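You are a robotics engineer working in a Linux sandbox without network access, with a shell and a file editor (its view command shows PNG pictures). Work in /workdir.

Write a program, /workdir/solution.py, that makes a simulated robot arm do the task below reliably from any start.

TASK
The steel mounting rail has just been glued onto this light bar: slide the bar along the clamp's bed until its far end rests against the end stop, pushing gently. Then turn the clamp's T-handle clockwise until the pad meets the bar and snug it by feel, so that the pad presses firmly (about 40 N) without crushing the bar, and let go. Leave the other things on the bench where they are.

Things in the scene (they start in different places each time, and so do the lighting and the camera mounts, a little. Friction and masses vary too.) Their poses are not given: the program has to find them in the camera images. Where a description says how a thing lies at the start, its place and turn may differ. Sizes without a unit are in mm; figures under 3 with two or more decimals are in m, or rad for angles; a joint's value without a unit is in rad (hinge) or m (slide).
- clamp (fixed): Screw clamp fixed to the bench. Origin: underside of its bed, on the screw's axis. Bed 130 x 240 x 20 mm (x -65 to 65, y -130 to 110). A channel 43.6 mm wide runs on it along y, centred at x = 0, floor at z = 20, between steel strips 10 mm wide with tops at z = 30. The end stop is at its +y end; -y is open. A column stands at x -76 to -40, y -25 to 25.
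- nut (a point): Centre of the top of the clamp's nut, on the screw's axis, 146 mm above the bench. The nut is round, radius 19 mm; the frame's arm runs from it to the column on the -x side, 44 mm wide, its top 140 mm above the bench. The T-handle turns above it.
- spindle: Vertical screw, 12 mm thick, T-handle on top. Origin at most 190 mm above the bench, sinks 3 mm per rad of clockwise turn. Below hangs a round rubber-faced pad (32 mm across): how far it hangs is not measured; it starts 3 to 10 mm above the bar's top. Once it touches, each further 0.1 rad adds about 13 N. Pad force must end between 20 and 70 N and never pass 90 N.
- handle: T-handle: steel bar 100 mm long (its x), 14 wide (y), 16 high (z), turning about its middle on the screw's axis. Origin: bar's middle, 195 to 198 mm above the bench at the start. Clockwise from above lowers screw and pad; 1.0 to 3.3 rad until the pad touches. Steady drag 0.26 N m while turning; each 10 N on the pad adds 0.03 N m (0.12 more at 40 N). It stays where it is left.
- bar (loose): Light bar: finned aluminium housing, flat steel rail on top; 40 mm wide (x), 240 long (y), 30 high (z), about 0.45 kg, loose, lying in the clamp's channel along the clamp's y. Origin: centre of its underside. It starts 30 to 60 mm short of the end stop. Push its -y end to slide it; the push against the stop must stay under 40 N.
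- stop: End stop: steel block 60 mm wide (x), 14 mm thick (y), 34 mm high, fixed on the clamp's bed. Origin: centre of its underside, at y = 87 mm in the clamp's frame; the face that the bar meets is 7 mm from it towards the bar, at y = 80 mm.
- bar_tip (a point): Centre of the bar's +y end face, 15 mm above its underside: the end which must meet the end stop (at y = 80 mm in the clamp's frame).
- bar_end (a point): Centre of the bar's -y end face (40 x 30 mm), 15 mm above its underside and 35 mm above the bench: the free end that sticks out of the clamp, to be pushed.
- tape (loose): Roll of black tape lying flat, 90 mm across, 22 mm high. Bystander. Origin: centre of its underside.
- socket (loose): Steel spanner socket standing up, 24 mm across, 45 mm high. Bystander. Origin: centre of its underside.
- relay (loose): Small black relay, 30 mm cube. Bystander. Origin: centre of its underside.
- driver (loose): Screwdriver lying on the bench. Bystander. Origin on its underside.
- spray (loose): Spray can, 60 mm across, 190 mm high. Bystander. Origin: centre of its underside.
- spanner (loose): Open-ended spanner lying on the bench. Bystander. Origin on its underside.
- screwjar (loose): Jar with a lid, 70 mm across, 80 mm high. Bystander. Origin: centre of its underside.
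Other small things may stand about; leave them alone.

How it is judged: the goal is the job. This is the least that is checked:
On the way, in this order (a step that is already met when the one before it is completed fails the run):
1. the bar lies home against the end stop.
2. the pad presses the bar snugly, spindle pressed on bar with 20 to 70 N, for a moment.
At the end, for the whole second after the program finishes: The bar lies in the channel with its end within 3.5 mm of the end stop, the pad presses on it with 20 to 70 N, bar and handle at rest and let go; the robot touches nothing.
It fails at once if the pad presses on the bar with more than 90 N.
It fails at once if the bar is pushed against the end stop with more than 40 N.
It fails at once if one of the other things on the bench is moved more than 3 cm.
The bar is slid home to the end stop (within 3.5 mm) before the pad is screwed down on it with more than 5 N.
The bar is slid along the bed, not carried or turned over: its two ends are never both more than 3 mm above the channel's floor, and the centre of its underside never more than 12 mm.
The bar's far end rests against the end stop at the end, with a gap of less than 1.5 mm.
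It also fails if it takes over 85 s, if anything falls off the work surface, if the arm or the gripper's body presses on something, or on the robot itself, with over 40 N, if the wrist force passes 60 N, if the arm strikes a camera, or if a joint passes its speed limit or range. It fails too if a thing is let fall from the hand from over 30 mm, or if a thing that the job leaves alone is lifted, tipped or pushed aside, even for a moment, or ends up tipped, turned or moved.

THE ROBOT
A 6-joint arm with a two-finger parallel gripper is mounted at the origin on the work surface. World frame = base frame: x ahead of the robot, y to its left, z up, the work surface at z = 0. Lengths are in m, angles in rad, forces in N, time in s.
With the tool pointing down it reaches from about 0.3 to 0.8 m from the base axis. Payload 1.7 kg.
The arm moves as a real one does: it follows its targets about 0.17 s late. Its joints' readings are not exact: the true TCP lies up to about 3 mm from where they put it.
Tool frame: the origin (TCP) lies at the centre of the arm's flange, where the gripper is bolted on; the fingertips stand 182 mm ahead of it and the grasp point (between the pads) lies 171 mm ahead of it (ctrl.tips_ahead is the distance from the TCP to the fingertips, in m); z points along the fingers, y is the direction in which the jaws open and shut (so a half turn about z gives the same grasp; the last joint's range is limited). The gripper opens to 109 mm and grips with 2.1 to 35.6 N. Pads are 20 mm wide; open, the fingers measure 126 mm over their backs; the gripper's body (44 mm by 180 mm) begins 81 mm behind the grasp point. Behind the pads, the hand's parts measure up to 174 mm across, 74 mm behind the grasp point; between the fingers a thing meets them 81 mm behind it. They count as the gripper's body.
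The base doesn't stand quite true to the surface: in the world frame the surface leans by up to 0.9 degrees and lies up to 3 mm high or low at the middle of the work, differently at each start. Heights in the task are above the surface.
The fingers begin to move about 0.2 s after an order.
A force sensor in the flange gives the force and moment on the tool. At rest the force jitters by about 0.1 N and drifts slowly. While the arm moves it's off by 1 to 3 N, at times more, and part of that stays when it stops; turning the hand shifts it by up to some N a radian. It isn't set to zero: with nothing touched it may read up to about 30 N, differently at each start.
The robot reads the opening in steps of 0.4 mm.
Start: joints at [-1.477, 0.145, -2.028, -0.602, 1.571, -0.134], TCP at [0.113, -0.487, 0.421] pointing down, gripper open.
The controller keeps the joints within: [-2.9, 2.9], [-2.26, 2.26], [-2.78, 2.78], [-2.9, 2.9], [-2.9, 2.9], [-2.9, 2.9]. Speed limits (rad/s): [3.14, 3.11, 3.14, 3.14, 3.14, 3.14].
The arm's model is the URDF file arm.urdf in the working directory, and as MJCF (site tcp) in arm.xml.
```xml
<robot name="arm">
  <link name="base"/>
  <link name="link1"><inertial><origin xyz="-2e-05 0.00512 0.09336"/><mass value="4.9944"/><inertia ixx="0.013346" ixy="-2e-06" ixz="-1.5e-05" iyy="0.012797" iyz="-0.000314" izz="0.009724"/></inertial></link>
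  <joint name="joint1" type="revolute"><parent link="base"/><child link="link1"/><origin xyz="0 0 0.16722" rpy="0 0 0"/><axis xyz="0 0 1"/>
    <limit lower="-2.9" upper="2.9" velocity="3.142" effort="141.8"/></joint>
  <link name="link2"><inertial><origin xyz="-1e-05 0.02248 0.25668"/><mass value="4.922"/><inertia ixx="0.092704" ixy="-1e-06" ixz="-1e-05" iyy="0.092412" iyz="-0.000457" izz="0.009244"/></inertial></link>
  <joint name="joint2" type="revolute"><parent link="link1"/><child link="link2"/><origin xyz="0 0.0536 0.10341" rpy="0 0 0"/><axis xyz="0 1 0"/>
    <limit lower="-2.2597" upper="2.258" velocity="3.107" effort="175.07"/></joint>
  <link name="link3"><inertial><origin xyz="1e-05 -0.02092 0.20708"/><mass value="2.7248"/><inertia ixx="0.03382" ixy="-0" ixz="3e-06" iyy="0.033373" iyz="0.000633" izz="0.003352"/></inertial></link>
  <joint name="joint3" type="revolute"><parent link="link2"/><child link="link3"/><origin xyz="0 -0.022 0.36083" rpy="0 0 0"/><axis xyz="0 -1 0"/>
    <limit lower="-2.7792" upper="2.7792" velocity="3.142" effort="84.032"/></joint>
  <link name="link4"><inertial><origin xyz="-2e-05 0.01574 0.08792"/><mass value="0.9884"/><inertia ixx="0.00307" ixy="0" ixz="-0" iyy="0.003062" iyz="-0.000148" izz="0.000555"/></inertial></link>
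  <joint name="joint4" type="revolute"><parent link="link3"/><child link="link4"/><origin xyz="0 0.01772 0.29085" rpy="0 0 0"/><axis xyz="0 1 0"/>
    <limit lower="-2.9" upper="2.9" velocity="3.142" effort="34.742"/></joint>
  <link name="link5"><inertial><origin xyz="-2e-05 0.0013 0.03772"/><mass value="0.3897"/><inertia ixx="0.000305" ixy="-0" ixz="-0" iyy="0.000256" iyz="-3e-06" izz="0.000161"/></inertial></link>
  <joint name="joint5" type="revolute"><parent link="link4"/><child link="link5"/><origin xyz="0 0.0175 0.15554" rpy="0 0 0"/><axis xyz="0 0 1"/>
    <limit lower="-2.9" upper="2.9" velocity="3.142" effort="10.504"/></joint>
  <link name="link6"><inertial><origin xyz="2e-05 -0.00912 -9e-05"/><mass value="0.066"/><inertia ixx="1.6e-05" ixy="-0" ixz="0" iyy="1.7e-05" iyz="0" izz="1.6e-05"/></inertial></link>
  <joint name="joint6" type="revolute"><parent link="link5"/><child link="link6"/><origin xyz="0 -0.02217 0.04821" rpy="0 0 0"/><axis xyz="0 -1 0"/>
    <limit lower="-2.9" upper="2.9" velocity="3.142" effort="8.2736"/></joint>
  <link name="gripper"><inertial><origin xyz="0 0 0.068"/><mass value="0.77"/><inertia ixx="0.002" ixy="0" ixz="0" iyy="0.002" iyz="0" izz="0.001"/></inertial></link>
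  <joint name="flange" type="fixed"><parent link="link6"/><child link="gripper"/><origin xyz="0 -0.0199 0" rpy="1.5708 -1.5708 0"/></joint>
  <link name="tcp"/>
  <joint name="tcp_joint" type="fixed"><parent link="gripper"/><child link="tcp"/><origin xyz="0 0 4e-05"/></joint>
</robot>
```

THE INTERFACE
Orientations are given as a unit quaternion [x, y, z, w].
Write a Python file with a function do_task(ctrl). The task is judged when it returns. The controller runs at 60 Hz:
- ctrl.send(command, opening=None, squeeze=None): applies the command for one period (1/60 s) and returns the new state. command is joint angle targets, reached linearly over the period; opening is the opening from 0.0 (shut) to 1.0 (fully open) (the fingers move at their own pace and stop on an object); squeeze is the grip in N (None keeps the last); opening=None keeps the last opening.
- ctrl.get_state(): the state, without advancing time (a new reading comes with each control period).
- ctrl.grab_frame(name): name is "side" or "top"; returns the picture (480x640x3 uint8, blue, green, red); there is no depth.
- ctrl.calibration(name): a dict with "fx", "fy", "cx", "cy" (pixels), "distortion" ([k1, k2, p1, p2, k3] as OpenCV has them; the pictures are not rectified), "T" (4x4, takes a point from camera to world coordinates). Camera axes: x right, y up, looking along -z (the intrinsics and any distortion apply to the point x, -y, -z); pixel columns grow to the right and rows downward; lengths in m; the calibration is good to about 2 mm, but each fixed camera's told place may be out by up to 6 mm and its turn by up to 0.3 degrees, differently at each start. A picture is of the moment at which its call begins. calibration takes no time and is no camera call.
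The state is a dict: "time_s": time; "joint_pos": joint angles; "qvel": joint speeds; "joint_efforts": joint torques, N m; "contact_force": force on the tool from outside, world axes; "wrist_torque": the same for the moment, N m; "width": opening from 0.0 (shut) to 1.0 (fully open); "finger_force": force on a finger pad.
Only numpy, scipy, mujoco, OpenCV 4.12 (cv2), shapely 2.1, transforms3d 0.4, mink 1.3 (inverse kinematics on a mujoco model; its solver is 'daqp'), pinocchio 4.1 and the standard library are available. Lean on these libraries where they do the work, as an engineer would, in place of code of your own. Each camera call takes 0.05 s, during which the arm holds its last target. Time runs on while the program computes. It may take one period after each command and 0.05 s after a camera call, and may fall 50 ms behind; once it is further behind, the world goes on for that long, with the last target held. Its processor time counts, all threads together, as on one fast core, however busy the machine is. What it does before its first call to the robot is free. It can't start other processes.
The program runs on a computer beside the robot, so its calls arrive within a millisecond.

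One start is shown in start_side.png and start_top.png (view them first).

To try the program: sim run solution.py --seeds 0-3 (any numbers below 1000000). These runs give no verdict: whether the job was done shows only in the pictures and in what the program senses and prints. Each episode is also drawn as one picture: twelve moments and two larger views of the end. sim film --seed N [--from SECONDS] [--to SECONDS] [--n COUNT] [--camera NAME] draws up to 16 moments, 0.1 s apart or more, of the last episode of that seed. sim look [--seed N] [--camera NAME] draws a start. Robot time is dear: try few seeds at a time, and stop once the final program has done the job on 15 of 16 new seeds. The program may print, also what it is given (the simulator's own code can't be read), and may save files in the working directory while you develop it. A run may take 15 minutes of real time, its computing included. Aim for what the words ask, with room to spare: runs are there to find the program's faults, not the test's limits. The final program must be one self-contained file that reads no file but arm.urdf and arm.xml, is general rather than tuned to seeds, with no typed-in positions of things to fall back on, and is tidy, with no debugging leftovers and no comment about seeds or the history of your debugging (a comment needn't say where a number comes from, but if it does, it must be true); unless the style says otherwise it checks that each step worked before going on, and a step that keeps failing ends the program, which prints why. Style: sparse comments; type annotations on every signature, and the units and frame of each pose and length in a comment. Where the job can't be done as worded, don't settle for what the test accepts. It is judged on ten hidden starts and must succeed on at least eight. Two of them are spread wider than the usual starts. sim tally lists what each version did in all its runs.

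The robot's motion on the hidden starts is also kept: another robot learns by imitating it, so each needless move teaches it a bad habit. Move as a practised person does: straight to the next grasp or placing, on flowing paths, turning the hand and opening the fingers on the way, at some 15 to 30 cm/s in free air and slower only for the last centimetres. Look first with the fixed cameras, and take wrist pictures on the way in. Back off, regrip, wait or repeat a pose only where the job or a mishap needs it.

View /workdir/start_side.png

View /workdir/start_top.png

```bash
cd /workdir; ls -la; cat arm.xml; sim --help; sim run --help; sim look --help; nproc
```

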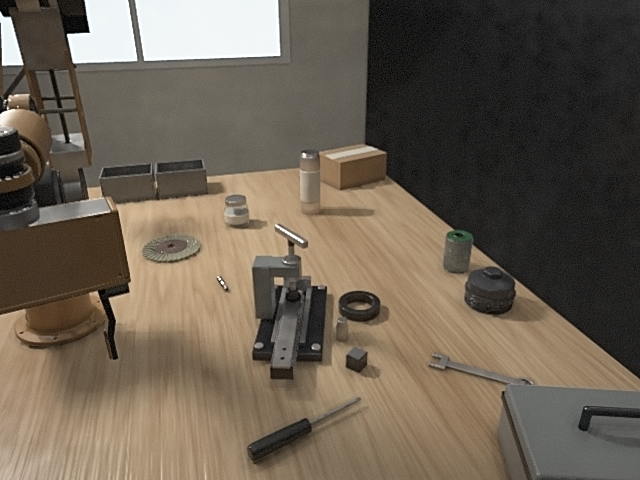

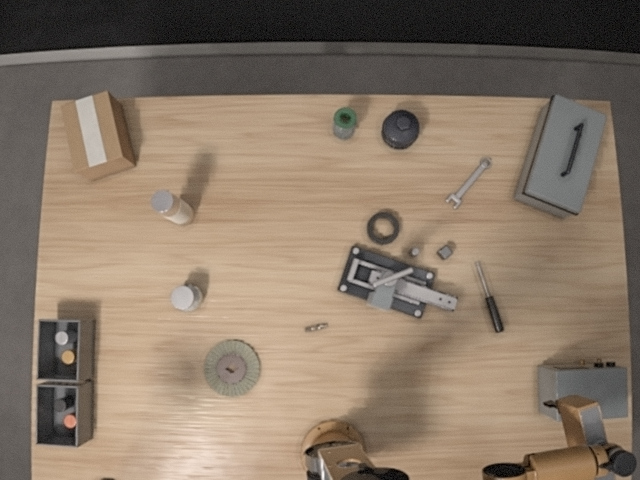

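```text
total 880
drwxr-xr-x  3 agent agent   4096 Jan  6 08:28 .
drwxr-xr-x 23 root  root    4096 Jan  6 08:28 ..
-rw-r--r--  1 agent agent   3044 Jan  1  1970 arm.urdf
-rw-r--r--  1 agent agent   2081 Jan  1  1970 arm.xml
drwxr-xr-x  2 agent agent   4096 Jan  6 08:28 pics
-rw-r--r--  1 agent agent 451989 Jan  1  1970 start_side.png
-rw-r--r--  1 agent agent 422692 Jan  1  1970 start_top.png
<mujoco model="arm">
  <compiler angle="radian" eulerseq="XYZ"/>
  <worldbody>
    <body name="link1" pos="0 0 0.16722" euler="0 0 0">
      <joint name="joint1" axis="0 0 1" range="-2.9 2.9" armature="4.03"/>
      <inertial pos="-2e-05 0.00512 0.09336" mass="4.9944" fullinertia="0.013346 0.012797 0.009724 -2e-06 -1.5e-05 -0.000314"/>
      <body name="link2" pos="0 0.0536 0.10341" euler="0 0 0">
        <joint name="joint2" axis="0 1 0" range="-2.2597 2.258" armature="6.58"/>
        <inertial pos="-1e-05 0.02248 0.25668" mass="4.922" fullinertia="0.092704 0.092412 0.009244 -1e-06 -1e-05 -0.000457"/>
        <body name="link3" pos="0 -0.022 0.36083" euler="0 0 0">
          <joint name="joint3" axis="0 -1 0" range="-2.7792 2.7792" armature="1.37"/>
          <inertial pos="1e-05 -0.02092 0.20708" mass="2.7248" fullinertia="0.03382 0.033373 0.003352 -0 3e-06 0.000633"/>
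          <body name="link4" pos="0 0.01772 0.29085" euler="0 0 0">
            <joint name="joint4" axis="0 1 0" range="-2.9 2.9" armature="0.226"/>
            <inertial pos="-2e-05 0.01574 0.08792" mass="0.9884" fullinertia="0.00307 0.003062 0.000555 0 -0 -0.000148"/>
            <body name="link5" pos="0 0.0175 0.15554" euler="0 0 0">
              <joint name="joint5" axis="0 0 1" range="-2.9 2.9" armature="0.0662"/>
              <inertial pos="-2e-05 0.0013 0.03772" mass="0.3897" fullinertia="0.000305 0.000256 0.000161 -0 -0 -3e-06"/>
              <body name="link6" pos="0 -0.02217 0.04821" euler="0 0 0">
                <joint name="joint6" axis="0 -1 0" range="-2.9 2.9" armature="0.0197"/>
                <inertial pos="2e-05 -0.00912 -9e-05" mass="0.066" fullinertia="1.6e-05 1.7e-05 1.6e-05 -0 0 0"/>
                <body name="gripper" pos="0 -0.0199 0" euler="1.5708 -1.5708 0">
                  <inertial pos="0 0 0.068" mass="0.77" diaginertia="0.002 0.002 0.001"/>
                  <site name="tcp" pos="0 0 4e-05"/>
                </body>
              </body>
            </body>
          </body>
        </body>
      </body>
    </body>
  </worldbody>
</mujoco>usage: sim [-h] {run,look,film,tally} ...

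positional arguments:
  {run,look,film,tally}

options:
  -h, --help            show this help message and exit
usage: sim run [-h] [--seeds SEEDS] [--film] program

positional arguments:
  program

options:
  -h, --help     show this help message and exit
  --seeds SEEDS
  --film
usage: sim look [-h] [--seed SEED] [--camera CAMERA]

options:
  -h, --help       show this help message and exit
  --seed SEED
  --camera CAMERA
4
```

```bash
cd /workdir; python3 -c "
import cv2
a=cv2.imread('start_side.png')[205:395,220:380];b=cv2.imread('start_top.png')[210:350,320:480]
cv2.imwrite('/tmp/a.png',cv2.resize(a,None,fx=6,fy=6,interpolation=cv2.INTER_CUBIC));cv2.imwrite('/tmp/b.png',cv2.resize(b,None,fx=7,fy=7,interpolation=cv2.INTER_CUBIC))"; sim look --seed 1; sim look --seed 2 --camera top; ls pics; sim tally; sim film --help; which python3; python3 -c "import matplotlib"
```

View /tmp/a.png

View /tmp/b.png

```text
picture: /workdir/pics/look_1.png
picture: /workdir/pics/look_2.png
look_1.png
look_2.png
no runs yet
usage: sim film [-h] [--seed SEED] [--from START] [--to STOP] [--n N]
                [--camera CAMERA]

options:
  -h, --help       show this help message and exit
  --seed SEED
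  --from START
  --to STOP
  --n N
  --camera CAMERA
/bin/python3
Traceback (most recent call last):
  File "<string>", line 1, in <module>
    import matplotlib
ModuleNotFoundError: No module named 'matplotlib'
```

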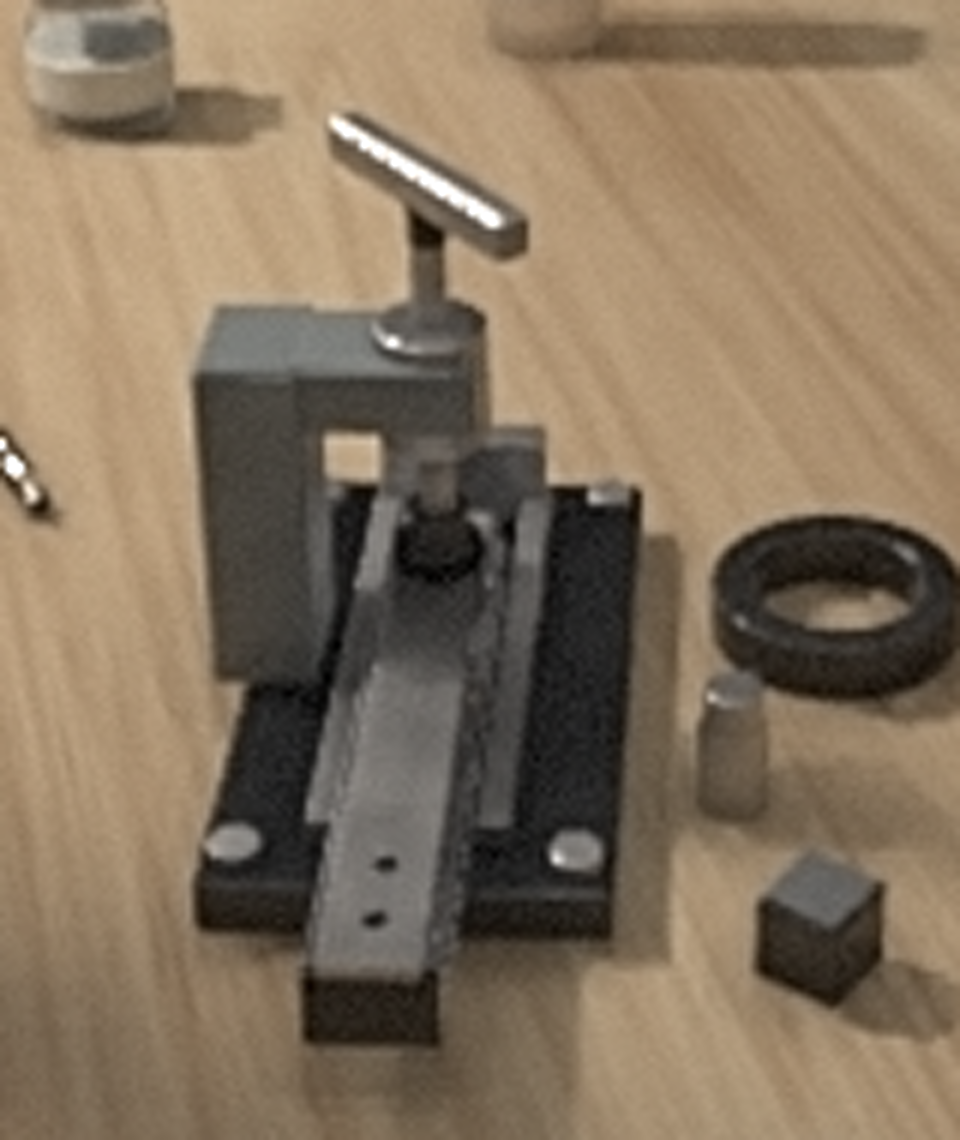

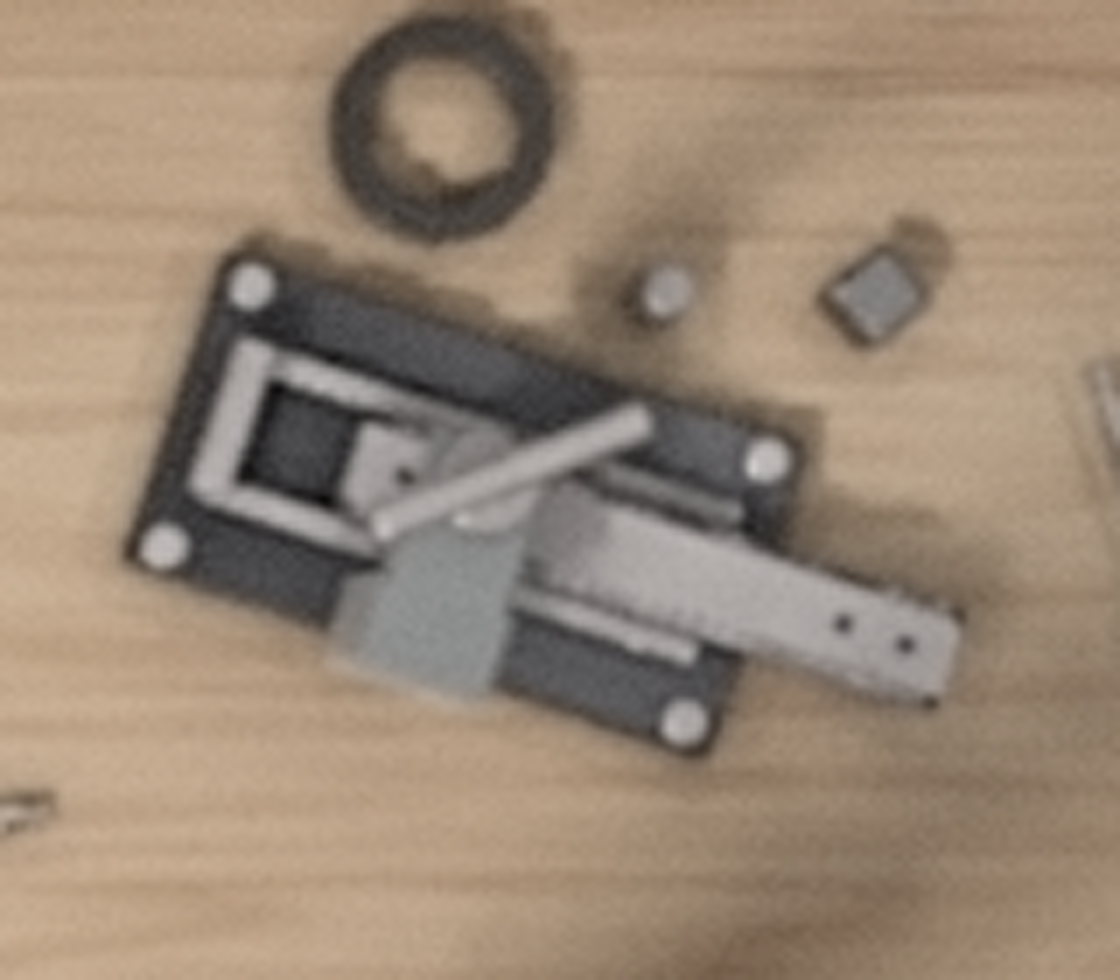

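View /workdir/pics/look_1.png

View /workdir/pics/look_2.png

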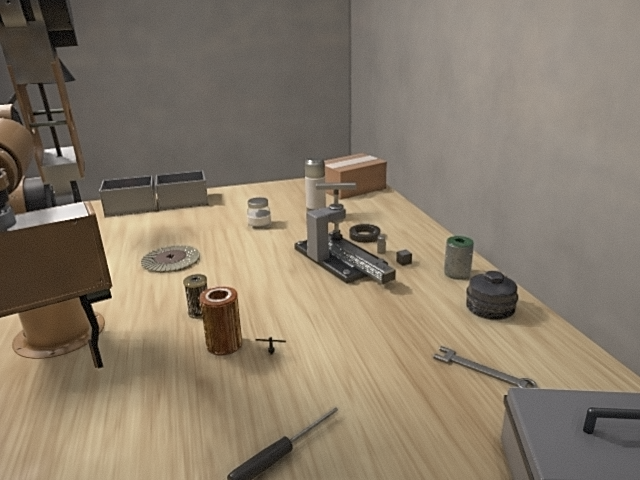

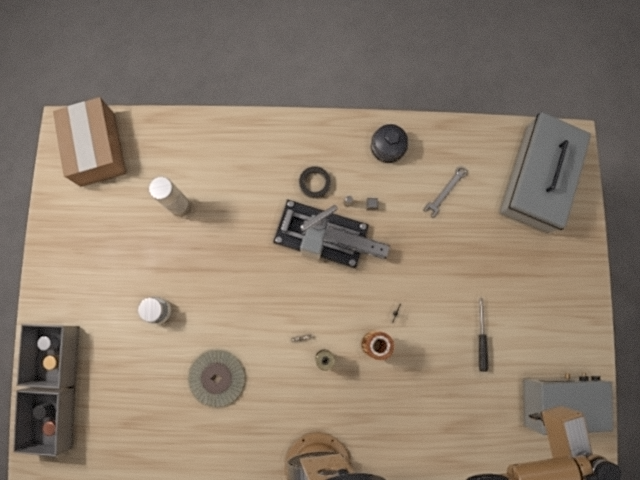

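```bash
cd /workdir; mkdir -p data; cat > capture.py <<'E'
import pickle, numpy as np, time, os
def do_task(ctrl):
    d={}
    for n in ("top","side"):
        d[n]=[ctrl.grab_frame(n) for _ in range(2)]
        d["c"+n]=ctrl.calibration(n)
    d["s"]=ctrl.get_state()
    k=len(os.listdir("data"))
    name="data/s_%d.pkl"%int(time.time()*1000)
    pickle.dump(d,open(name,"wb"))
    print(name,d["ctop"],d["cside"],d["s"],ctrl.tips_ahead,[a for a in dir(ctrl) if not a.startswith('_')])
E
time sim run capture.py --seeds 0-1; ls data
```

```bash
cd /workdir; time (for s in 3 4 5 6 7 8 9 10 11 12 13 14; do sim look --seed $s --camera top >/dev/null; done); python3 -c "
import cv2,numpy as np
I=[cv2.imread(f'pics/look_{s}.png')[80:420,120:560] for s in range(3,15)]
cv2.imwrite('/tmp/a.png',np.vstack([np.hstack(I[i:i+4]) for i in (0,4,8)]))"
```

View /tmp/a.png

```text
seed 0: ran (1.5 s)
  peaks (forces smoothed over 0.04 s; joint_speed as a share of its limit): {'wrist_N': 0.08, 'joint_speed': 0.0}
  printed:
    data/s_1799224343633.pkl {'fx': 468.6212814399934, 'fy': 468.6212814399934, 'cx': 320.11475762347146, 'cy': 242.35551851730204, 'distortion': array([-0.10881865,  0.        ,  0.        ,  0.        ,  0.        ]), 'T': array([[-0.00730676,  0.98559948, -0.16893865,  0.3818201 ],
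           [-0.99995198, -0.00830499, -0.00520299, -0.00367005],
           [-0.0065311 ,  0.16889252,  0.98561283,  1.26262584],
           [ 0.        ,  0.        ,  0.        ,  1.        ]])} {'fx': 508.1500771120362, 'fy': 508.1500771120362, 'cx': 323.76286655239784, 'cy': 231.13826511539423, 'distortion': array([0.00675895, 0.        , 0.        , 0.        , 0.        ]), 'T': array([[ 0.96401689,  0.09555007, -0.24807583,  0.29422382],
           [-0.26577421,  0.36731952, -0.89131388, -1.01480013],
           [ 0.00595799,  0.9251738 ,  0.37949697,  0.57030701],
           [ 0.        ,  0.        ,  0.        ,  1.        ]])} {'time_s': 0.2, 'joint_pos': array([-1.47702109,  0.14560703, -2.02910279, -0.60189292,  1.57077376,
           -0.13398999]), 'qvel': array([ 0.001635  ,  0.0010133 ,  0.00024392, -0.00077202,  0.00225165,
            0.00199434]), 'joint_efforts': array([-4.68252983e-02, -1.71235470e+01,  1.81754432e+01, -3.17370674e+00,
            1.61937967e-03, -8.57680583e-03]), 'contact_force': array([  8.25619553,  16.02201884, -27.20923827]), 'wrist_torque': array([ 0.56232435, -0.00929261,  0.16094037]), 'finger_force': 0.0, 'width': 1.0008273579702152} 0.1823 ['Unreachable', 'calibration', 'get_state', 'grab_frame', 'send', 'tips_ahead']
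seed 1: ran (1.5 s)
  peaks (forces smoothed over 0.04 s; joint_speed as a share of its limit): {'wrist_N': 0.01, 'joint_speed': 0.0}
  printed:
    data/s_1799224342889.pkl {'fx': 468.6212814399934, 'fy': 468.6212814399934, 'cx': 320.11475762347146, 'cy': 242.35551851730204, 'distortion': array([-0.10881865,  0.        ,  0.        ,  0.        ,  0.        ]), 'T': array([[-0.02024644,  0.98618909, -0.16438112,  0.37903884],
           [-0.9997929 , -0.02030932,  0.00129829,  0.01818069],
           [-0.00205811,  0.16437336,  0.98639605,  1.28403193],
           [ 0.        ,  0.        ,  0.        ,  1.        ]])} {'fx': 508.1500771120362, 'fy': 508.1500771120362, 'cx': 323.76286655239784, 'cy': 231.13826511539423, 'distortion': array([0.00675895, 0.        , 0.        , 0.        , 0.        ]), 'T': array([[ 0.9598076 ,  0.1451175 , -0.24022963,  0.30066191],
           [-0.27822117,  0.37940059, -0.88241043, -0.99484723],
           [-0.03690993,  0.91378121,  0.40452633,  0.5956855 ],
           [ 0.        ,  0.        ,  0.        ,  1.        ]])} {'time_s': 0.2, 'joint_pos': array([-1.47702424,  0.14565135, -2.02914881, -0.60200831,  1.57080321,
           -0.13401205]), 'qvel': array([-1.34440104e-03, -9.95373103e-04,  9.70169247e-04,  4.90551906e-05,
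            9.51221940e-06, -1.61541300e-04]), 'joint_efforts': array([ 2.12855730e-01, -1.72951884e+01,  1.30141245e+01, -3.16599537e+00,
            1.67549119e-02, -4.23325304e-03]), 'contact_force': array([  2.23809798, -15.60554544,  -7.13332012]), 'wrist_torque': array([ 0.04408841, -0.01613765,  0.0533725 ]), 'finger_force': 0.0, 'width': 1.0008273579702152} 0.1823 ['Unreachable', 'calibration', 'get_state', 'grab_frame', 'send', 'tips_ahead']
2 run
s_1799224342889.pkl
s_1799224343633.pkl

real	0m3.657s
user	0m0.030s
sys	0m0.005s
```

```text

real	0m25.153s
user	0m0.332s
sys	0m0.075s
```

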